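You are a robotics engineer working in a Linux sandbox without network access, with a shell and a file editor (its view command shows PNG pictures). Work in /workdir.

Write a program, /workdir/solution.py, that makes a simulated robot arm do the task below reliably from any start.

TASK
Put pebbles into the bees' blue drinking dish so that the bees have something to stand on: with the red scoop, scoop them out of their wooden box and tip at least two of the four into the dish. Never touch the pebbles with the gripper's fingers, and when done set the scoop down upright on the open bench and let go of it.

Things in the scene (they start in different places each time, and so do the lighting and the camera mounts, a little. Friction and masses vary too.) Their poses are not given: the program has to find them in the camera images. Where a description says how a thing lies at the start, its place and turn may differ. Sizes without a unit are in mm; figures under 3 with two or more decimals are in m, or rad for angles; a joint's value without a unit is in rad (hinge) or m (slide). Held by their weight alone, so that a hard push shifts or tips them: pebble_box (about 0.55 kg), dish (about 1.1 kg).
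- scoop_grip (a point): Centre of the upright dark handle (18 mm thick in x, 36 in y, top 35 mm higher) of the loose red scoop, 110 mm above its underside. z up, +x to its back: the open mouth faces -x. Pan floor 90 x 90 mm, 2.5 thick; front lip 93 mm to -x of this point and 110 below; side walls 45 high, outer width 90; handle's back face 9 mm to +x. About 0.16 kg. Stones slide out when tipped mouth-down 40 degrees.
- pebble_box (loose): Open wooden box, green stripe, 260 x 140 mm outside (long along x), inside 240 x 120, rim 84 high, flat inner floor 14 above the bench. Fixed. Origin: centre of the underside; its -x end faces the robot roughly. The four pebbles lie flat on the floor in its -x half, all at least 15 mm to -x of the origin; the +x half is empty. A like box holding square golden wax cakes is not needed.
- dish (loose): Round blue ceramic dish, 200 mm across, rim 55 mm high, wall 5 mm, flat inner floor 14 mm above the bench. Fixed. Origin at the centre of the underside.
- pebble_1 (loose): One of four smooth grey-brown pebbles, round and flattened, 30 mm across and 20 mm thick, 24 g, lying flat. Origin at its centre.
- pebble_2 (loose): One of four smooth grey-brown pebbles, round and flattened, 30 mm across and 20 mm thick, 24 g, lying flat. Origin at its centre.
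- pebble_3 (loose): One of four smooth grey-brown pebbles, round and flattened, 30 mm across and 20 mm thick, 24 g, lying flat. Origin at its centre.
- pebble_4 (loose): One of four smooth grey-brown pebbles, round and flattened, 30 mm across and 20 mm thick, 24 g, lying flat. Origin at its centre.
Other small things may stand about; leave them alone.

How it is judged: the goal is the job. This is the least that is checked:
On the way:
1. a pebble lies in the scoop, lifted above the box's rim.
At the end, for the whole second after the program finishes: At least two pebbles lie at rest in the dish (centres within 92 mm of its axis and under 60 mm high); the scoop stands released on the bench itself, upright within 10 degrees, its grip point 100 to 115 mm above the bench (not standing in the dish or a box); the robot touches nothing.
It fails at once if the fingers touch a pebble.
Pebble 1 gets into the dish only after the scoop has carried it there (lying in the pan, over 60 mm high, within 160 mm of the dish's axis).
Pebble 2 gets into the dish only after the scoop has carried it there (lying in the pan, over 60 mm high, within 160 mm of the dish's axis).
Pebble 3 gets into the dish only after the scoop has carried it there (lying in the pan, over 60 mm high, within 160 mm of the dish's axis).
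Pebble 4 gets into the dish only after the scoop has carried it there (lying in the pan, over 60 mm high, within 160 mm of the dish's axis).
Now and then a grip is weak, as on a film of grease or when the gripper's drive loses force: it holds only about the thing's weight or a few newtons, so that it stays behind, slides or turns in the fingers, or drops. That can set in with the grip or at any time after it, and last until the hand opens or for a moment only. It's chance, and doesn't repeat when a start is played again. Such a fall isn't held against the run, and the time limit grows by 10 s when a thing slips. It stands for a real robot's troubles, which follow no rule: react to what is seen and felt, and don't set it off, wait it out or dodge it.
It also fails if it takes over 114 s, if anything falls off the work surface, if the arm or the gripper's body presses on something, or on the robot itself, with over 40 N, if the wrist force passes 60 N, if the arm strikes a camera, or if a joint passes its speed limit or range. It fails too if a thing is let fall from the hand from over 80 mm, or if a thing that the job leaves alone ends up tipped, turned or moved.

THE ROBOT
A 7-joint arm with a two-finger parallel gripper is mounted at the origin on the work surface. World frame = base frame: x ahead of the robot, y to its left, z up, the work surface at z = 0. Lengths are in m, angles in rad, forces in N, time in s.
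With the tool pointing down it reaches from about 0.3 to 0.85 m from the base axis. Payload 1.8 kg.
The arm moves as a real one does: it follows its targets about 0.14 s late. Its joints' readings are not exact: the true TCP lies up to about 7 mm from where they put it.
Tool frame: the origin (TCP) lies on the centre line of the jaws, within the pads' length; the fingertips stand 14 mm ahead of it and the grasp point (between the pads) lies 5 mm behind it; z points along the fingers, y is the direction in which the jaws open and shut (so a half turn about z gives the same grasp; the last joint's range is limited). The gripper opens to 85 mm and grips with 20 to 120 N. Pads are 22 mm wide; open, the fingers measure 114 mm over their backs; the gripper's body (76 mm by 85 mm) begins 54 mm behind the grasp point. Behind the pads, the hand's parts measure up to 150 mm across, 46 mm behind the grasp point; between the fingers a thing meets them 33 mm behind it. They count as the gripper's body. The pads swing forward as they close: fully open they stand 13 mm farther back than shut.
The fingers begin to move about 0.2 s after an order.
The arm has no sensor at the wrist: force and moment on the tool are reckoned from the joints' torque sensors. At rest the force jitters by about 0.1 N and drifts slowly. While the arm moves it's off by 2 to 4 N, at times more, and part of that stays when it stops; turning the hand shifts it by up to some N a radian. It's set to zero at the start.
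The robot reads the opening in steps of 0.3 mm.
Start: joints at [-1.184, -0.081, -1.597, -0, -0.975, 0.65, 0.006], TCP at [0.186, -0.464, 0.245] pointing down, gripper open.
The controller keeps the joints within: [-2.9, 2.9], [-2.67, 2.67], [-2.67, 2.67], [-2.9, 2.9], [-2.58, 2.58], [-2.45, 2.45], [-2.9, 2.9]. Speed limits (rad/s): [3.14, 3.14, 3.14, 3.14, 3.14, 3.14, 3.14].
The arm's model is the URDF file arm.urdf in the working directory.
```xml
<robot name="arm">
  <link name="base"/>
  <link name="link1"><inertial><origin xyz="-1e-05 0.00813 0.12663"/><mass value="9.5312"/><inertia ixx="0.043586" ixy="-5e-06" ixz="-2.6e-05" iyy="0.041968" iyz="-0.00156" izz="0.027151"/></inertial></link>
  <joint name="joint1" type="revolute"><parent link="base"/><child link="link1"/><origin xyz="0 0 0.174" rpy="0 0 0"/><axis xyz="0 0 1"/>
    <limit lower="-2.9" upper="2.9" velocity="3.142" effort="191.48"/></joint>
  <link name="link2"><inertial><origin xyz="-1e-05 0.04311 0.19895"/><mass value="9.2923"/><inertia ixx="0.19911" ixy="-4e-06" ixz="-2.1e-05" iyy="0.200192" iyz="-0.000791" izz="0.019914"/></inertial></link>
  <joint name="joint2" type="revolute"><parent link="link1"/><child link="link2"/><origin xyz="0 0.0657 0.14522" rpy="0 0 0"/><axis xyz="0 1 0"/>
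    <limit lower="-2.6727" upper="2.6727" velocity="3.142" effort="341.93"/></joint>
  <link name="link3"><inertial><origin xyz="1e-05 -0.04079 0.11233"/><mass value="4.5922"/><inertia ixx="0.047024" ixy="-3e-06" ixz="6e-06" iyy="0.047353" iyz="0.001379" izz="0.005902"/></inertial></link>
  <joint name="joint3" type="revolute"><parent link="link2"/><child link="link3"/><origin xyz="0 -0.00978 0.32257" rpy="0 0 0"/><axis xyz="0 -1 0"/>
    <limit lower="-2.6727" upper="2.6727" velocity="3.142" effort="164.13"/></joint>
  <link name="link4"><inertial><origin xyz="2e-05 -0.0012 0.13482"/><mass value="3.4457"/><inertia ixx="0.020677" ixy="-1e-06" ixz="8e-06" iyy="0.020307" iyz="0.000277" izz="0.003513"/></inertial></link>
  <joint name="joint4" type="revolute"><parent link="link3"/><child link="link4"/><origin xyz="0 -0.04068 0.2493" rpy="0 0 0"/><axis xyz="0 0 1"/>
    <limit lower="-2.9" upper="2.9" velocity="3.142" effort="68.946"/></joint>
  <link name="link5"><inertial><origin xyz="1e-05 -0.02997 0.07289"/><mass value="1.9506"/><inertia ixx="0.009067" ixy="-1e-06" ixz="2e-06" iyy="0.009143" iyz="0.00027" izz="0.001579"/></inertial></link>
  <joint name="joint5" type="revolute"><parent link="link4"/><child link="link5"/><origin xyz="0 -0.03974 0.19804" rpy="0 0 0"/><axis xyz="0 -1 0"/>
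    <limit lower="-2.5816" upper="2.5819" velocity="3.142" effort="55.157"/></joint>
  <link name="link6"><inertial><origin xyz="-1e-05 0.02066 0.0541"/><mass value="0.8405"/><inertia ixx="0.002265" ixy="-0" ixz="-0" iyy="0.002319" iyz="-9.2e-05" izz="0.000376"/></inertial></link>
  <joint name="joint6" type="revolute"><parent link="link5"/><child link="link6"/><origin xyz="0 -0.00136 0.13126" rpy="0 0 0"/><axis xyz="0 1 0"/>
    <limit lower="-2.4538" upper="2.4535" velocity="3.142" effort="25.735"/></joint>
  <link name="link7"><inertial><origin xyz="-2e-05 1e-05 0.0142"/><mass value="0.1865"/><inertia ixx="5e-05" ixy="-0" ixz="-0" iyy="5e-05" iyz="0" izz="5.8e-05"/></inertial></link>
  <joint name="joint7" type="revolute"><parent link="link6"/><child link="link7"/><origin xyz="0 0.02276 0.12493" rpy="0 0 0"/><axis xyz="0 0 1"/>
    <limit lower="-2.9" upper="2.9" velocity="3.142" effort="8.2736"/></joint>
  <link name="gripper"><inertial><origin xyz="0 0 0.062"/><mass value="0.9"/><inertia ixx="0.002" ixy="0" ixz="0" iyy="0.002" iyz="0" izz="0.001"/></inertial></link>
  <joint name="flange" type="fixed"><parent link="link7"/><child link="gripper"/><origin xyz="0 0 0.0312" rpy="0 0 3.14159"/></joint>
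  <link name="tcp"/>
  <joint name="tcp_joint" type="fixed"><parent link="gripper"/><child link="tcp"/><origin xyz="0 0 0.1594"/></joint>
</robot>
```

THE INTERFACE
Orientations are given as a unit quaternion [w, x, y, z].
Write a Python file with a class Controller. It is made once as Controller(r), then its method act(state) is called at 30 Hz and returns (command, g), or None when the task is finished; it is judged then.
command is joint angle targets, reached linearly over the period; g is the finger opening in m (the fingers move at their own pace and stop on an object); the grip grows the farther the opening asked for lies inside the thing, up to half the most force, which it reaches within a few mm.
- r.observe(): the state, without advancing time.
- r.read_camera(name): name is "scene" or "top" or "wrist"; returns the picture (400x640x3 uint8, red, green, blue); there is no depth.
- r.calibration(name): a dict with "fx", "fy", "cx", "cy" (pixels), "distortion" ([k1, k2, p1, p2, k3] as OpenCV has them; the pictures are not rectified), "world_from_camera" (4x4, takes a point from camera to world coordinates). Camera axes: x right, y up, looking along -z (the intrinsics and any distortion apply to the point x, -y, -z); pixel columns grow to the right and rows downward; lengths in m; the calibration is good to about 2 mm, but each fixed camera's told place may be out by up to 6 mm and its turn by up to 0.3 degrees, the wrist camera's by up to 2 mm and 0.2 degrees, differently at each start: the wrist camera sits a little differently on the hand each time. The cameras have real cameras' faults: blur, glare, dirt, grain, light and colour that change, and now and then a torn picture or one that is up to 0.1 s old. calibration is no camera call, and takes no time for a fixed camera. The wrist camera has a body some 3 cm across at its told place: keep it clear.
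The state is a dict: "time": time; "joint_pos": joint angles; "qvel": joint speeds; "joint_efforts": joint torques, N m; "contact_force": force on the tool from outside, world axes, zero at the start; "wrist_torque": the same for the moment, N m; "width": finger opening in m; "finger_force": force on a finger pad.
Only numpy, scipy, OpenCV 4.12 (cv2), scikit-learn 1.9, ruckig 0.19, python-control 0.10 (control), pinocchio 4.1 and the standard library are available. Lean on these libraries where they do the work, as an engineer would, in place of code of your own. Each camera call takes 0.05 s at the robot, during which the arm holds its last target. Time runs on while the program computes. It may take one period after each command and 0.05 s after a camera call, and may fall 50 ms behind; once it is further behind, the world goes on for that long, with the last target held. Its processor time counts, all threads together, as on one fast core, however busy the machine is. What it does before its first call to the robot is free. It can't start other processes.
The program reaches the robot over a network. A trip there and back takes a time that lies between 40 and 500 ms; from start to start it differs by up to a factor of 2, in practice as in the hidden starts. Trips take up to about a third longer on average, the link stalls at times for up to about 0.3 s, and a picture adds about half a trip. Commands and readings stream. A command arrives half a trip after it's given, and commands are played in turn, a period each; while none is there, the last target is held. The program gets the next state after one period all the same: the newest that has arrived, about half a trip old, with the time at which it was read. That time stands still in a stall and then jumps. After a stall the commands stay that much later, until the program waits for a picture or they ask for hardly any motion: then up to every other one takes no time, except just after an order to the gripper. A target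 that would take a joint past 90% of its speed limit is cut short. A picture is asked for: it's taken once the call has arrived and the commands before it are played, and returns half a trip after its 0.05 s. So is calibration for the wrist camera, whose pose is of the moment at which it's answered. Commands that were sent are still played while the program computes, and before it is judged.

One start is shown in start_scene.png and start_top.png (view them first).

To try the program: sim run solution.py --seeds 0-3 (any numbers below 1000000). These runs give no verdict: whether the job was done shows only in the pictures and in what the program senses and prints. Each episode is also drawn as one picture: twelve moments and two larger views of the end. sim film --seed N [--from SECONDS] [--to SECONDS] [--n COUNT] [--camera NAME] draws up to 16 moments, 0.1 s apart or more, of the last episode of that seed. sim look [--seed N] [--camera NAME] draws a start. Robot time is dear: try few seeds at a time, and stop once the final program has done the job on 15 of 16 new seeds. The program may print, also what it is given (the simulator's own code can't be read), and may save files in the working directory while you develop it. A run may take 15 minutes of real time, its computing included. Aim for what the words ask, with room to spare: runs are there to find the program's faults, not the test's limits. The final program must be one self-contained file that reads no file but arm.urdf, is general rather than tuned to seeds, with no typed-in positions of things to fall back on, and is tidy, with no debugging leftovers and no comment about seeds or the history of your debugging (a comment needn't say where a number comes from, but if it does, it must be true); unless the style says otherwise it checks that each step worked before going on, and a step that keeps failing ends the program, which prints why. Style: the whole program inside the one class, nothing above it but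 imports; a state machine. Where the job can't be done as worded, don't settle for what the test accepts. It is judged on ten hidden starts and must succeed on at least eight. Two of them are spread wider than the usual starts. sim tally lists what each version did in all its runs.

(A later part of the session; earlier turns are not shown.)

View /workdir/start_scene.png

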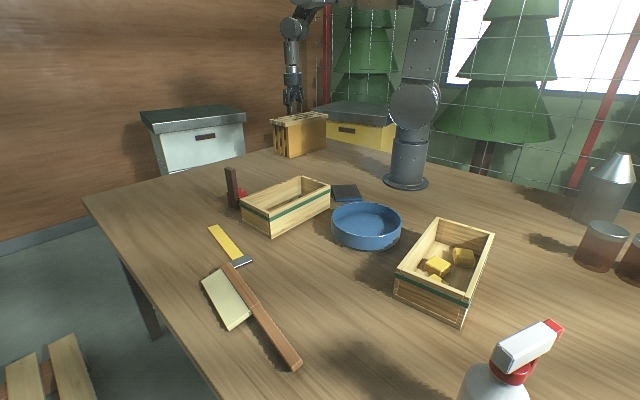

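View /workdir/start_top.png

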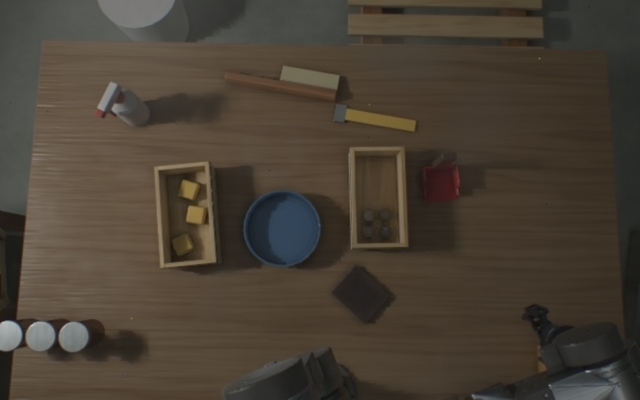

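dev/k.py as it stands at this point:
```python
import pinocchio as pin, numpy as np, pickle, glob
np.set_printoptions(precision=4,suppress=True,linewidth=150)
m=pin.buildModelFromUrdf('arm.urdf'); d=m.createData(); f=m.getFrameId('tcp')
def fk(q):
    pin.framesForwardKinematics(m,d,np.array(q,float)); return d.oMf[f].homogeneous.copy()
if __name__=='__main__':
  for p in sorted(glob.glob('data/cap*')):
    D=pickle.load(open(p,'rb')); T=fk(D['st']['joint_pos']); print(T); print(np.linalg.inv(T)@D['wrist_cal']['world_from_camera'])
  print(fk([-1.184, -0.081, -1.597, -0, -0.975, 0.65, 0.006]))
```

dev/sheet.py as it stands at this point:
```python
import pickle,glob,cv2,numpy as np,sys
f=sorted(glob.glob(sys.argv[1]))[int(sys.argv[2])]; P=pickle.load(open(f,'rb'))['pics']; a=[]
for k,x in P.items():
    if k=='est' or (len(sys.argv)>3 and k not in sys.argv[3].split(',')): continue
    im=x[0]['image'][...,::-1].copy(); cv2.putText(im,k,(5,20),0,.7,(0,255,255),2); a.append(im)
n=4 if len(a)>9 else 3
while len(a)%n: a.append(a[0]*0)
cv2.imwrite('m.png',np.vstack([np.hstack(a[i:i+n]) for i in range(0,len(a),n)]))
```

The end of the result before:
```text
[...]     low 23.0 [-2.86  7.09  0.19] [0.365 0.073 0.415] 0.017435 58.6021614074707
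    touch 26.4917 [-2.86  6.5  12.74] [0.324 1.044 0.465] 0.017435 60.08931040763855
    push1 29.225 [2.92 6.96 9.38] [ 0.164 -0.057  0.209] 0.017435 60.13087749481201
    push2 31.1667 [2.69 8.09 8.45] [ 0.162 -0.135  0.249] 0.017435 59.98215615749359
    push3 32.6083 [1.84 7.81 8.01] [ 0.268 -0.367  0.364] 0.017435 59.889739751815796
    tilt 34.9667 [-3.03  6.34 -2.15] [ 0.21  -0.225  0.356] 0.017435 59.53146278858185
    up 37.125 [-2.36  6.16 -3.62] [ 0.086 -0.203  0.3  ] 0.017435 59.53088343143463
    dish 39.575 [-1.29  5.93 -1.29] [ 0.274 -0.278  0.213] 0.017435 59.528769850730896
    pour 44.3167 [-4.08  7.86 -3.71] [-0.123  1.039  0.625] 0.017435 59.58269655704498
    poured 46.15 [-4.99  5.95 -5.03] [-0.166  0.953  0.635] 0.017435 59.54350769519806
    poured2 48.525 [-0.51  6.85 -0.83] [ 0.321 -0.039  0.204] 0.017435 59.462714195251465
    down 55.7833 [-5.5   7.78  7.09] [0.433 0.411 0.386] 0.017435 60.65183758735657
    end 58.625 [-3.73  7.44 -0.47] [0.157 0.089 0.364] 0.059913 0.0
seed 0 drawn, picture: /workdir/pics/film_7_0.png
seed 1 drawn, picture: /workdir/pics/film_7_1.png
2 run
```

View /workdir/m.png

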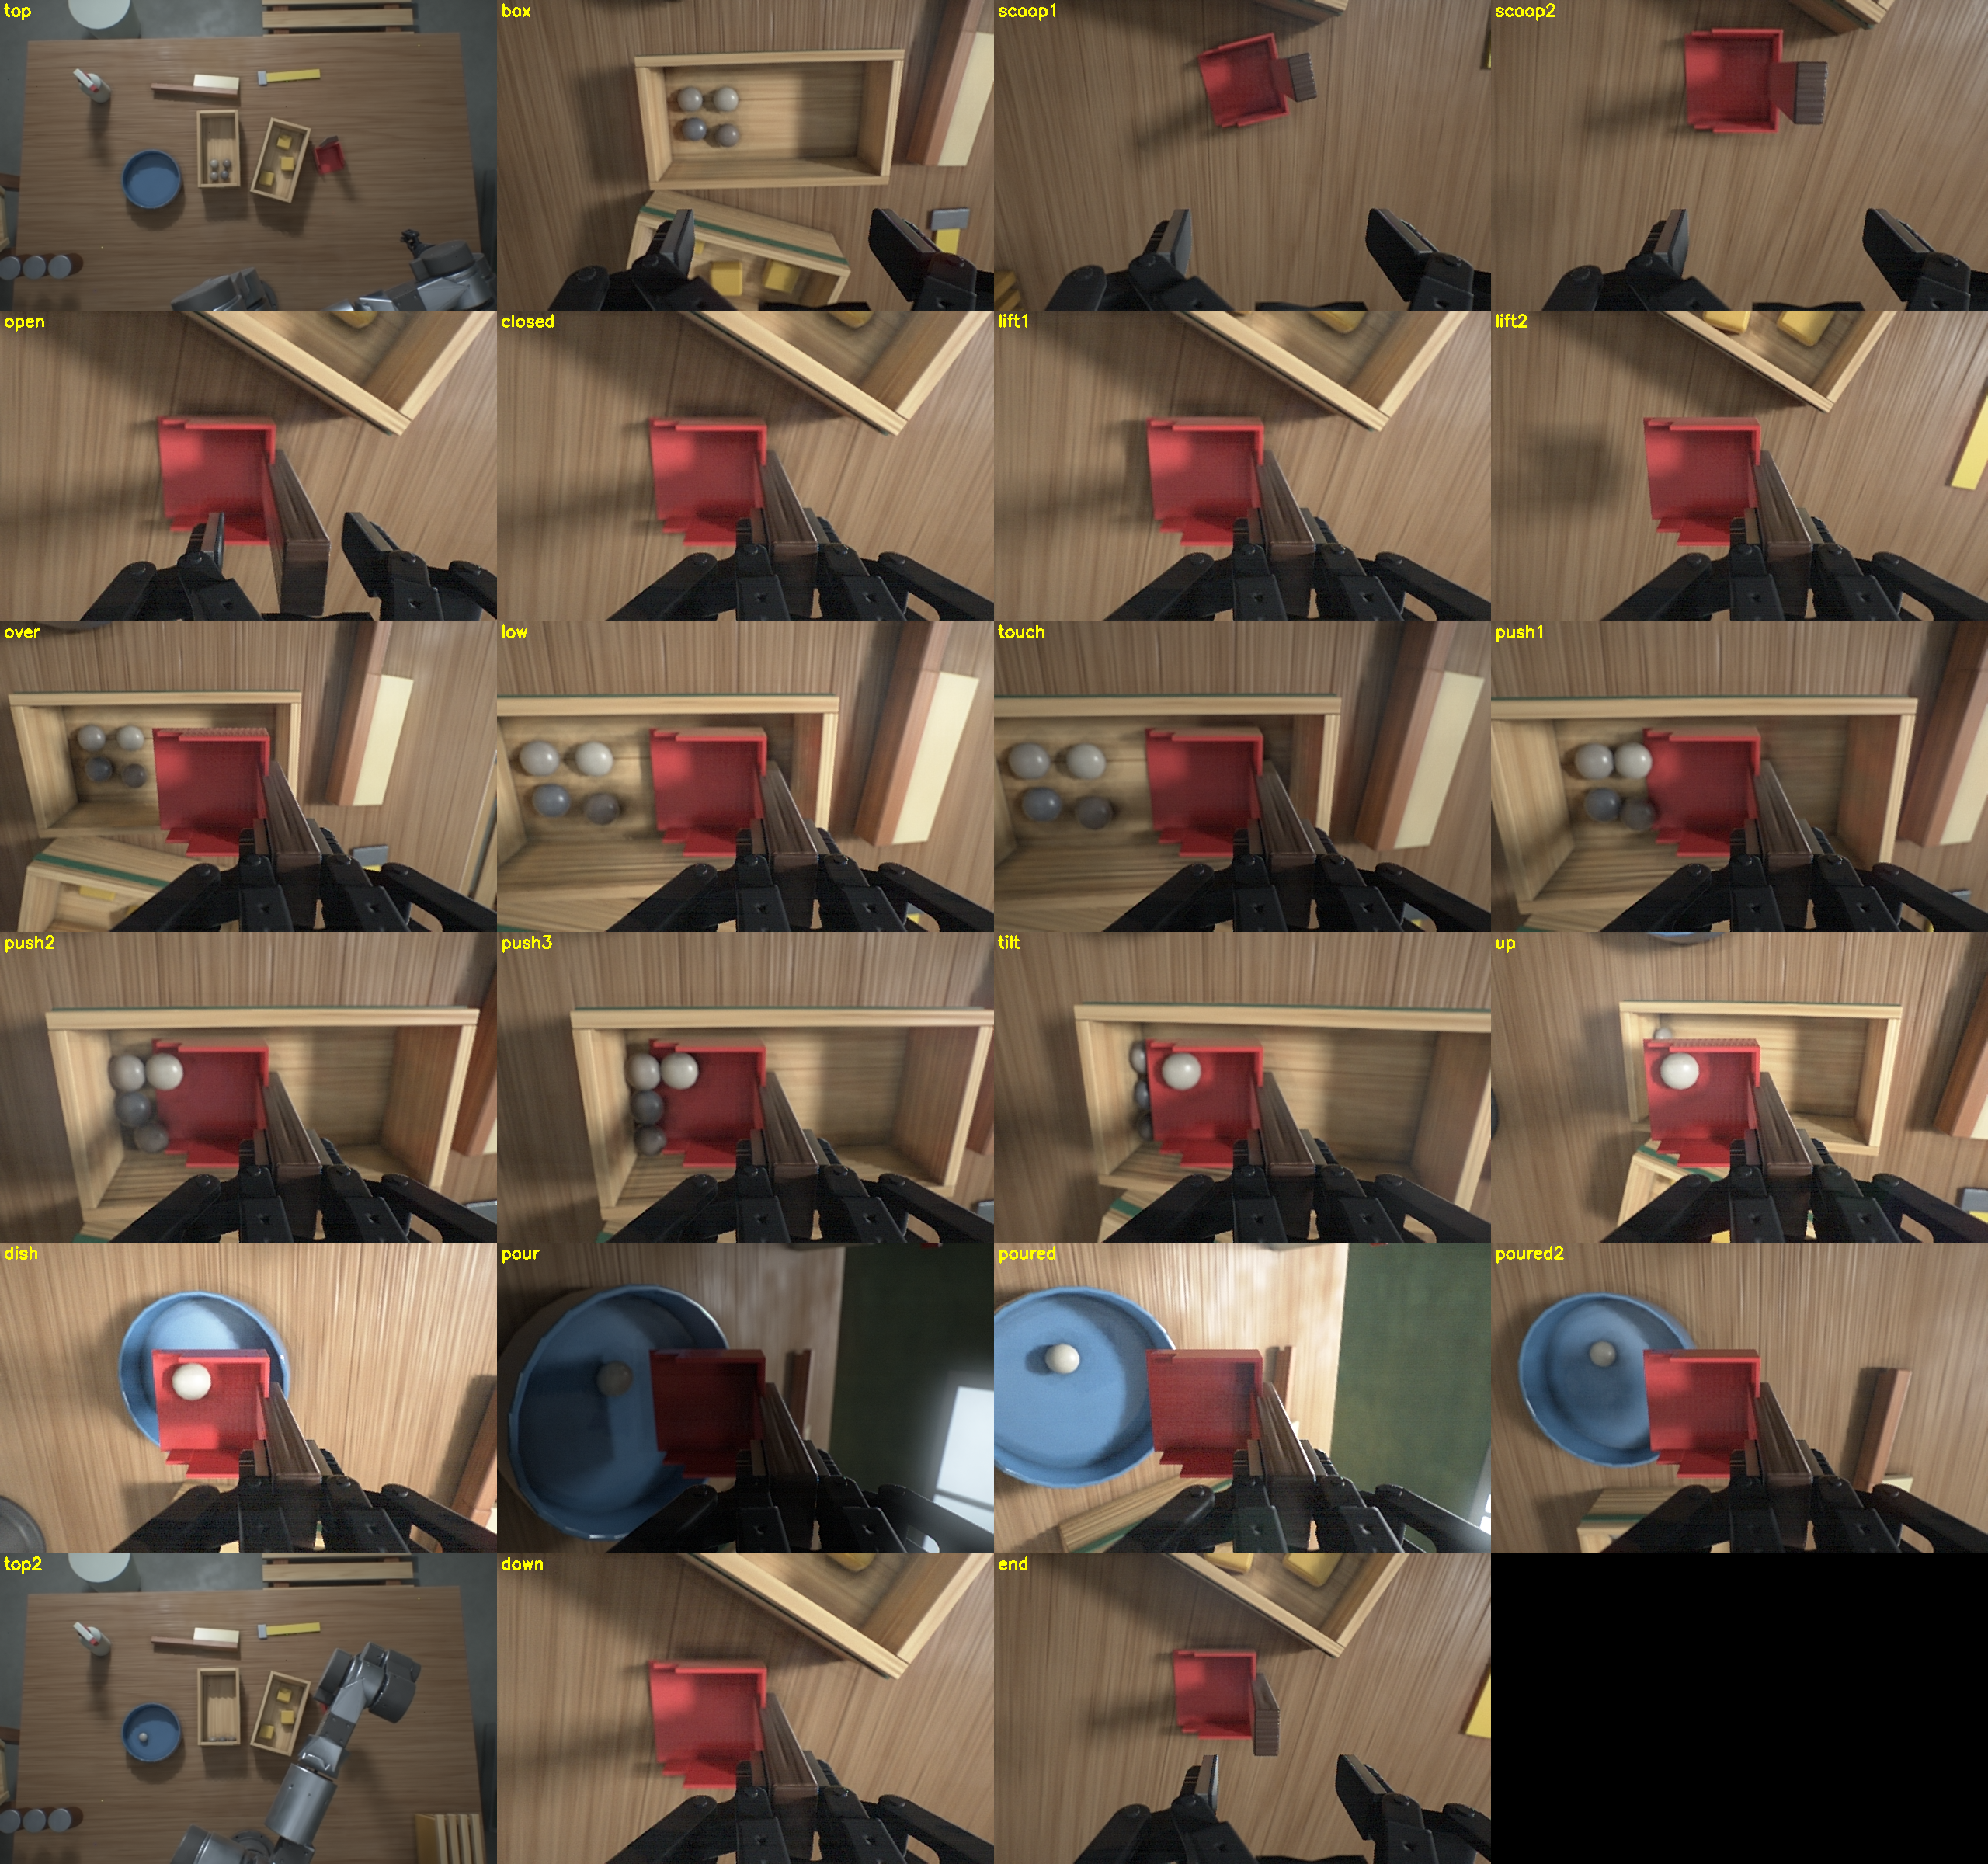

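```bash
cd /workdir; cat > dev/t2.py <<'E'
import sys; sys.path.insert(0,'.'); sys.path.insert(0,'dev')
from base import *
from k import fk
import pickle,glob,matplotlib; matplotlib.use('Agg'); import matplotlib.pyplot as plt
c=Controller.__new__(Controller); fig,ax=plt.subplots(4,2,figsize=(18,14))
for n,f in enumerate(sorted(glob.glob('data/e2*'))):
    D=pickle.load(open(f,'rb')); P=D['pics']; B,C,_,G=P['est']; L=np.linalg.inv(c.pose(.093)@G); Bi=np.linalg.inv(B)
    for k in ('box','over','low','touch','push1','push2','push3','tilt','up'):
        v=P[k][0]; T,q=c.fit_edges(v,c.brightness(v['image']),c.rim_outline,B,[.02,.02,0,0,0,.1],(10,8,4,3),.1)
        print(k,(Bi@T)[:3,3]*1e3,round(q,2),'lip',(Bi@fk(P[k][1]['joint_pos'])@L)[:3,3]*1e3,'cmd',(Bi@fk(P[k][2])@L)[:3,3]*1e3)
    lg=[l for l in D['log'] if l[3] in('touch','back','push','tilt')]; t=[l[0]['time'] for l in lg]
    ax[0,n].plot(t,[Bi[:3,:3]@l[0]['contact_force'] for l in lg]); ax[1,n].plot(t,[Bi[:3,:3]@l[0]['wrist_torque'] for l in lg])
    ax[2,n].plot(t,[[(Bi@fk(q)@L)[2,3]*1e3 for q in (l[0]['joint_pos'],l[1])] for l in lg]); ax[2,n].set_ylim(10,23); ax[3,n].plot(t,[[(Bi@fk(q)@L)[0,3]*1e3 for q in (l[0]['joint_pos'],l[1])] for l in lg])
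for a in ax.flat: a.grid()
plt.tight_layout(); plt.savefig('m2.png',dpi=90)
E
python dev/t2.py; python dev/sheet.py 'data/e2*' 1 closed,lift2,touch,push1,push2,push3,tilt,up,poured2
```

View /workdir/m2.png

View /workdir/m.png

```text
box [-0.021  -0.0006  0.    ] 0.84 lip [-101.9325  -13.2573  145.0212] cmd [-101.8929  -12.9145  145.    ]
over [-1.3668 -0.954   0.    ] 0.76 lip [ -0.0933  -0.1198 119.996 ] cmd [ -0.  -0. 120.]
low [-1.8913 -1.2596  0.    ] 0.67 lip [ 0.2829 -0.0278 22.1745] cmd [ 0.  0. 22.]
touch [-1.7545 -1.2607  0.    ] 0.69 lip [ 0.9454 -0.2162 13.4303] cmd [-0. -0. 11.]
push1 [-0.7965 -0.7781  0.    ] 0.65 lip [-50.3818   1.6562  13.602 ] cmd [-60.      -0.0006  12.9979]
push2 [-0.0015 -0.4934  0.    ] 0.66 lip [-85.7838   2.3351  13.615 ] cmd [-94.9998  -0.0004  12.9988]
push3 [-5.0957 -0.546   0.    ] 0.71 lip [-105.7446    2.5234   13.7032] cmd [-115.9997   -0.0004   12.9988]
tilt [-0.7827 -1.5266  0.    ] 0.45 lip [-116.0393   -0.0099   40.0156] cmd [-116.   -0.   40.]
up [ 2.0338 -1.3079  0.    ] 0.55 lip [-90.1694   0.2063 139.9715] cmd [-90.  -0. 140.]
box [0.0041 0.0091 0.    ] 0.74 lip [-89.9971 -22.443  145.0129] cmd [-90.2275 -22.0742 145.    ]
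over [-0.3652 -0.639   0.    ] 0.63 lip [ -0.0162  -0.1007 120.0312] cmd [ -0.0014  -0.0089 120.    ]
low [ 0.663  -1.3564  0.    ] 0.51 lip [-0.1392  0.1564 22.0674] cmd [ 0.  0. 22.]
touch [ 0.7041 -1.6743  0.    ] 0.47 lip [ 0.9847  0.3259 13.7875] cmd [-0. -0. 11.]
push1 [-0.9375 -0.707   0.    ] 0.55 lip [-51.9997   3.9124  13.8881] cmd [-59.9996  -0.0018  12.9989]
push2 [-1.0281 -0.3339  0.    ] 0.59 lip [-87.5956   4.1073  13.8937] cmd [-94.9997  -0.001   12.9994]
push3 [1.556  0.2976 0.    ] 0.41 lip [-107.7168    4.5689   13.9962] cmd [-115.9996   -0.001    12.9994]
tilt [-1.3891 -1.1411  0.    ] 0.38 lip [-116.0613    0.045    40.046 ] cmd [-116.   -0.   40.]
up [ 8.1931 -0.5498  0.    ] 0.28 lip [-90.2902   0.085  139.991 ] cmd [-90.  -0. 140.]
```

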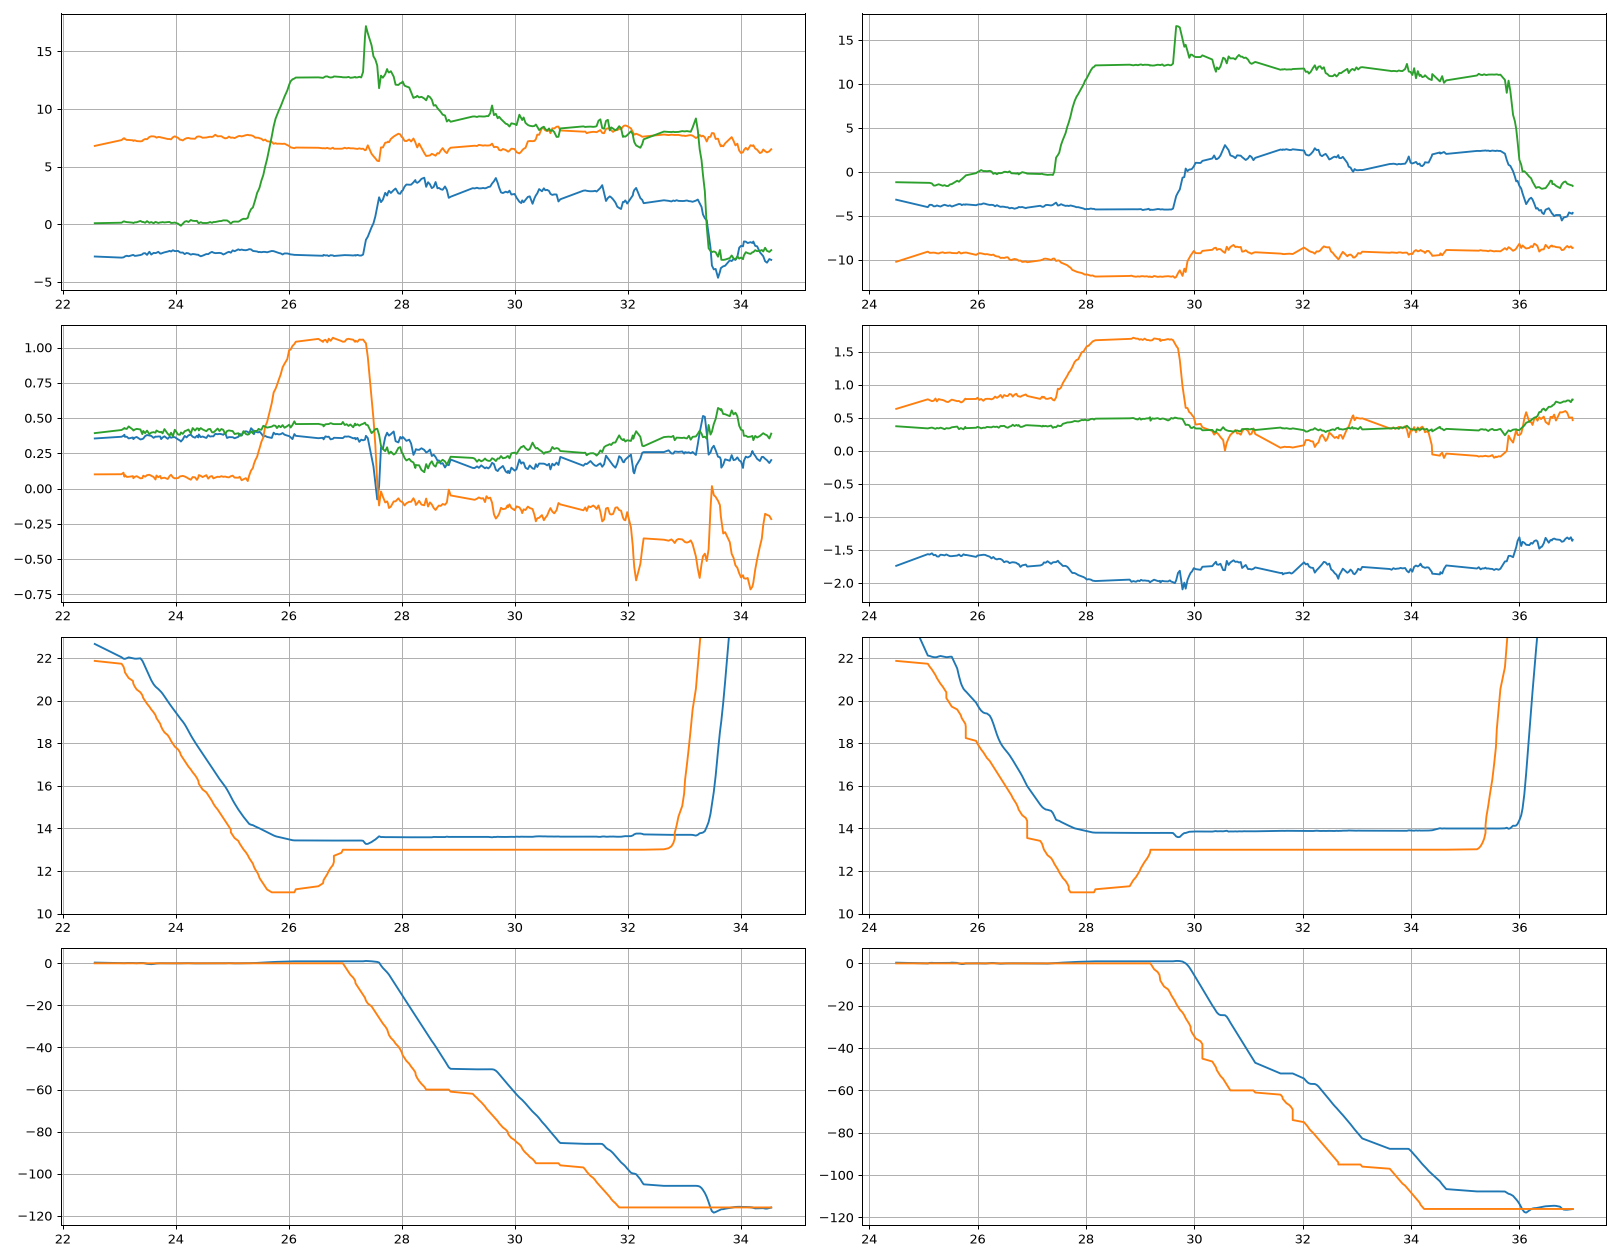

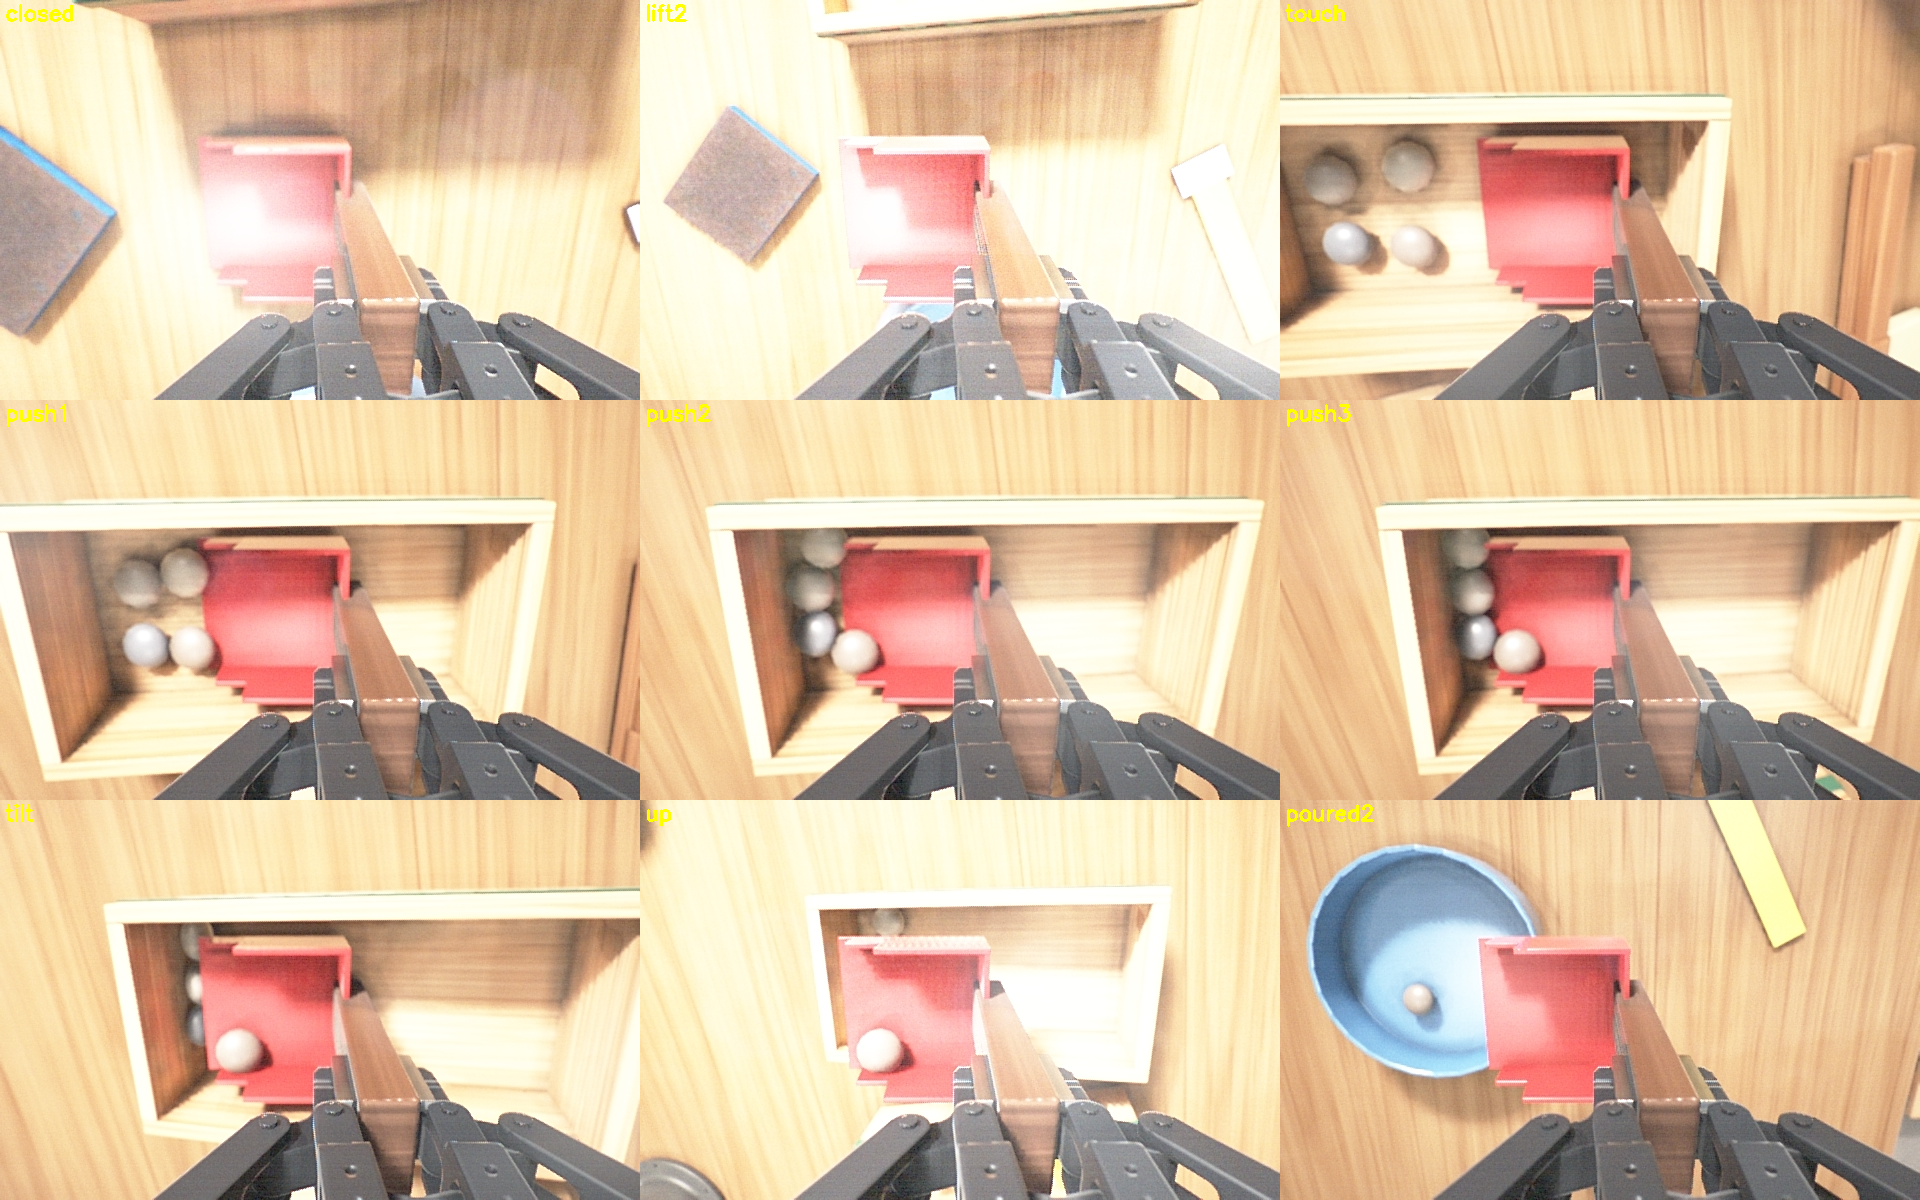

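```bash
cd /workdir; cat > dev/mj.py <<'E'
import mujoco, numpy as np, sys
from multiprocessing import Pool
def bx(lo,hi,extra=''):
    lo,hi=np.array(lo),np.array(hi); return f'<geom type="box" pos="{" ".join(map(str,(lo+hi)/2))}" size="{" ".join(map(str,(hi-lo)/2))}" {extra}/>'
def build(rng,peb,bevel):
    mu=rng.uniform(.35,.75); mus=rng.uniform(.3,.6); mub=rng.uniform(.5,.9)
    fs=f'friction="{mus} .005 .0001"'
    sc=''.join(bx(*b,fs) for b in [((.007 if bevel else 0,-.045,0),(.09,.045,.0025)),((.007,-.045,0),(.027,-.042,.024)),((.007,.042,0),(.027,.045,.024)),((.027,-.045,0),(.09,-.042,.045)),((.027,.042,0),(.09,.045,.045)),((.087,-.045,0),(.09,.045,.045)),((.084,-.018,.01),(.102,.018,.145))])
    if bevel: sc+=f'<geom type="mesh" mesh="w" {fs}/>'
    fb=f'friction="{mus} .005 .0001"'
    box=''.join(bx(*b,fb+' mass=".11"') for b in [((-.13,-.07,0),(.13,.07,.014)),((-.13,-.07,.014),(-.12,.07,.084)),((.12,-.07,.014),(.13,.07,.084)),((-.12,-.07,.014),(.12,-.06,.084)),((-.12,.06,.014),(.12,.07,.084))])
    P=''.join(f'<body pos="{x} {y} .0241"><freejoint/><geom type="ellipsoid" size=".015 .015 .01" mass=".024" condim="4" friction="{mu} .003 .0001"/></body>' for x,y in peb)
    v=' '.join(f'{x} {y} {z}' for y in(-.045,.045) for x,z in((0,0),(0,.0008),(.007,0),(.007,.0025)))
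    return mujoco.MjModel.from_xml_string(f'''<mujoco><option timestep=".001" cone="elliptic" impratio="5" integrator="implicitfast"/><default><geom solref=".005 1" solimp=".95 .99 .001"/></default><asset><mesh name="w" vertex="{v}"/></asset><worldbody><geom type="plane" size="1 1 1" friction="{mub}"/>
<body name="s" gravcomp="1"><inertial pos=".09 0 .1" mass="3" diaginertia=".05 .05 .05"/><joint type="slide" axis="1 0 0"/><joint type="slide" axis="0 1 0"/><joint type="slide" axis="0 0 1"/><joint axis="0 0 1"/><joint axis="0 -1 0"/>{sc}</body>
<body name="b"><freejoint/>{box}</body>{P}</worldbody></mujoco>''')
class S:
    def __init__(s,seed):
        rng=s.rng=np.random.default_rng(seed)
        peb=np.array([(-.052,.022),(-.052,-.022),(-.09,.02),(-.09,-.02)])+rng.uniform(-1,1,(4,2))*[.004,.005]
        s.m=build(rng,peb,seed%2); s.d=mujoco.MjData(s.m); s.c=np.array([0,0,.03,0,.09]); s.d.qpos[:5]=s.c; s.f=s.c.copy()
        s.err=np.array([rng.normal()*.0015,rng.normal()*.0015,rng.normal()*.0003,rng.normal()*.01,0]); s.K=np.array([800,1000,5000,100,200]); s.m.dof_damping[:5]=[60,70,200,3,4]; s.fmax=0
    def go(s,t,lin=False,**k):
        a=s.c.copy(); b=a.copy()
        for n,v in k.items(): b['x y z yaw tip'.split().index(n)]=v
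        n=int(t/.001)
        for i in range(1,n+1):
            u=i/n; u=u if lin else u**3*(10-15*u+6*u*u); s.c=a+(b-a)*u; old=s.f.copy(); s.f+=(s.c-s.f)*.001/.06
            s.d.qfrc_applied[:5]=s.K*(s.f+s.err-s.d.qpos[:5])+s.m.dof_damping[:5]*(s.f-old)/.001; mujoco.mj_step(s.m,s.d)
    def peb(s): return s.d.qpos[12:].reshape(4,7)[:,:3].copy()
    def count(s): return int((s.peb()[:,2]>s.d.qpos[2]-.03).sum())
    def shift(s): return s.d.qpos[5]
def one(s,T=2.,tip=.09,y=0,end=-.124,z=.0137,back=-.2,wig=0,yawwig=0,x0=0.,lift=.8):
    o=s.shift()
    s.go(.5,x=x0+o,y=y,z=max(.03,s.c[2]),tip=tip,yaw=0); s.go(.6,z=z); s.go(T,x=end+o); s.go(.2)
    if wig:
        for k in (1,-1,1,-1,0): s.go(.3,y=y+k*wig)
    if yawwig:
        for k in (1,-1,1,-1,0): s.go(.3,yaw=k*yawwig)
    s.go(lift,z=.014+.1*np.sin(-back)+.006,tip=back,x=end+o+.006); s.go(.8,z=.12,x=end+o+.02); return s.count()
def run(a):
    seed,kw=a; s=S(seed); n=one(s,**kw); return n,s.shift()
if __name__=='__main__':
    with Pool(4) as p:
        for kw in eval(sys.argv[1]):
            r=np.array(p.map(run,[(i,kw) for i in range(40)])); print(kw,'blunt',np.bincount(r[::2,0].astype(int),minlength=5),'bevel',np.bincount(r[1::2,0].astype(int),minlength=5),'shift',np.round(np.percentile(-r[:,1],[50,100])*1e3,1),flush=True)
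E
time python dev/mj.py "[dict(T=3,end=-.108),dict(T=3),dict(T=1.5),dict(T=.8),dict(T=.5),dict(T=.35),dict(T=2,tip=.03),dict(T=2,tip=.25),dict(T=2,end=-.135),dict(T=2,wig=.01),dict(T=2,y=.012),dict(T=2,z=.0155)]"
```

```text
{'T': 3, 'end': -0.108} blunt [ 0  4 16  0  0] bevel [7 6 7 0 0] shift [3.4 5.7]
{'T': 3} blunt [ 0  0  3  0 17] bevel [ 0  0  0  0 20] shift [ 1.5 11.8]
{'T': 1.5} blunt [ 0  0  1  0 19] bevel [ 0  0  0  0 20] shift [ 1.6 19.9]
{'T': 0.8} blunt [ 0  0  0  1 19] bevel [ 0  0  0  1 19] shift [2.3 4.9]
{'T': 0.5} blunt [ 0  0  1  1 18] bevel [ 0  0  0  3 17] shift [ 6.1 11.9]
{'T': 0.35} blunt [ 0  0  1  3 16] bevel [ 0  0  0  5 15] shift [ 9.8 17.8]
{'T': 2, 'tip': 0.03} blunt [ 0  0  0  0 20] bevel [ 0  0  0  0 20] shift [1.4 9.7]
{'T': 2, 'tip': 0.25} blunt [ 0  0  0  3 17] bevel [ 0  0  2  4 14] shift [ 2.6 18. ]
{'T': 2, 'end': -0.135} blunt [ 0  0  0  0 20] bevel [ 0  0  0  0 20] shift [11.8 15.3]
{'T': 2, 'wig': 0.01} blunt [ 0  0  0  1 19] bevel [ 0  0  0  0 20] shift [ 3.1 10. ]
{'T': 2, 'y': 0.012} blunt [0 1 5 6 8] bevel [ 0  2  2  2 14] shift [ 6.  35.3]
{'T': 2, 'z': 0.0155} blunt [0 0 7 5 8] bevel [ 0  0  1  0 19] shift [ 3.2 21.5]

real	2m28.653s
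user	8m29.261s
sys	0m0.674s
```

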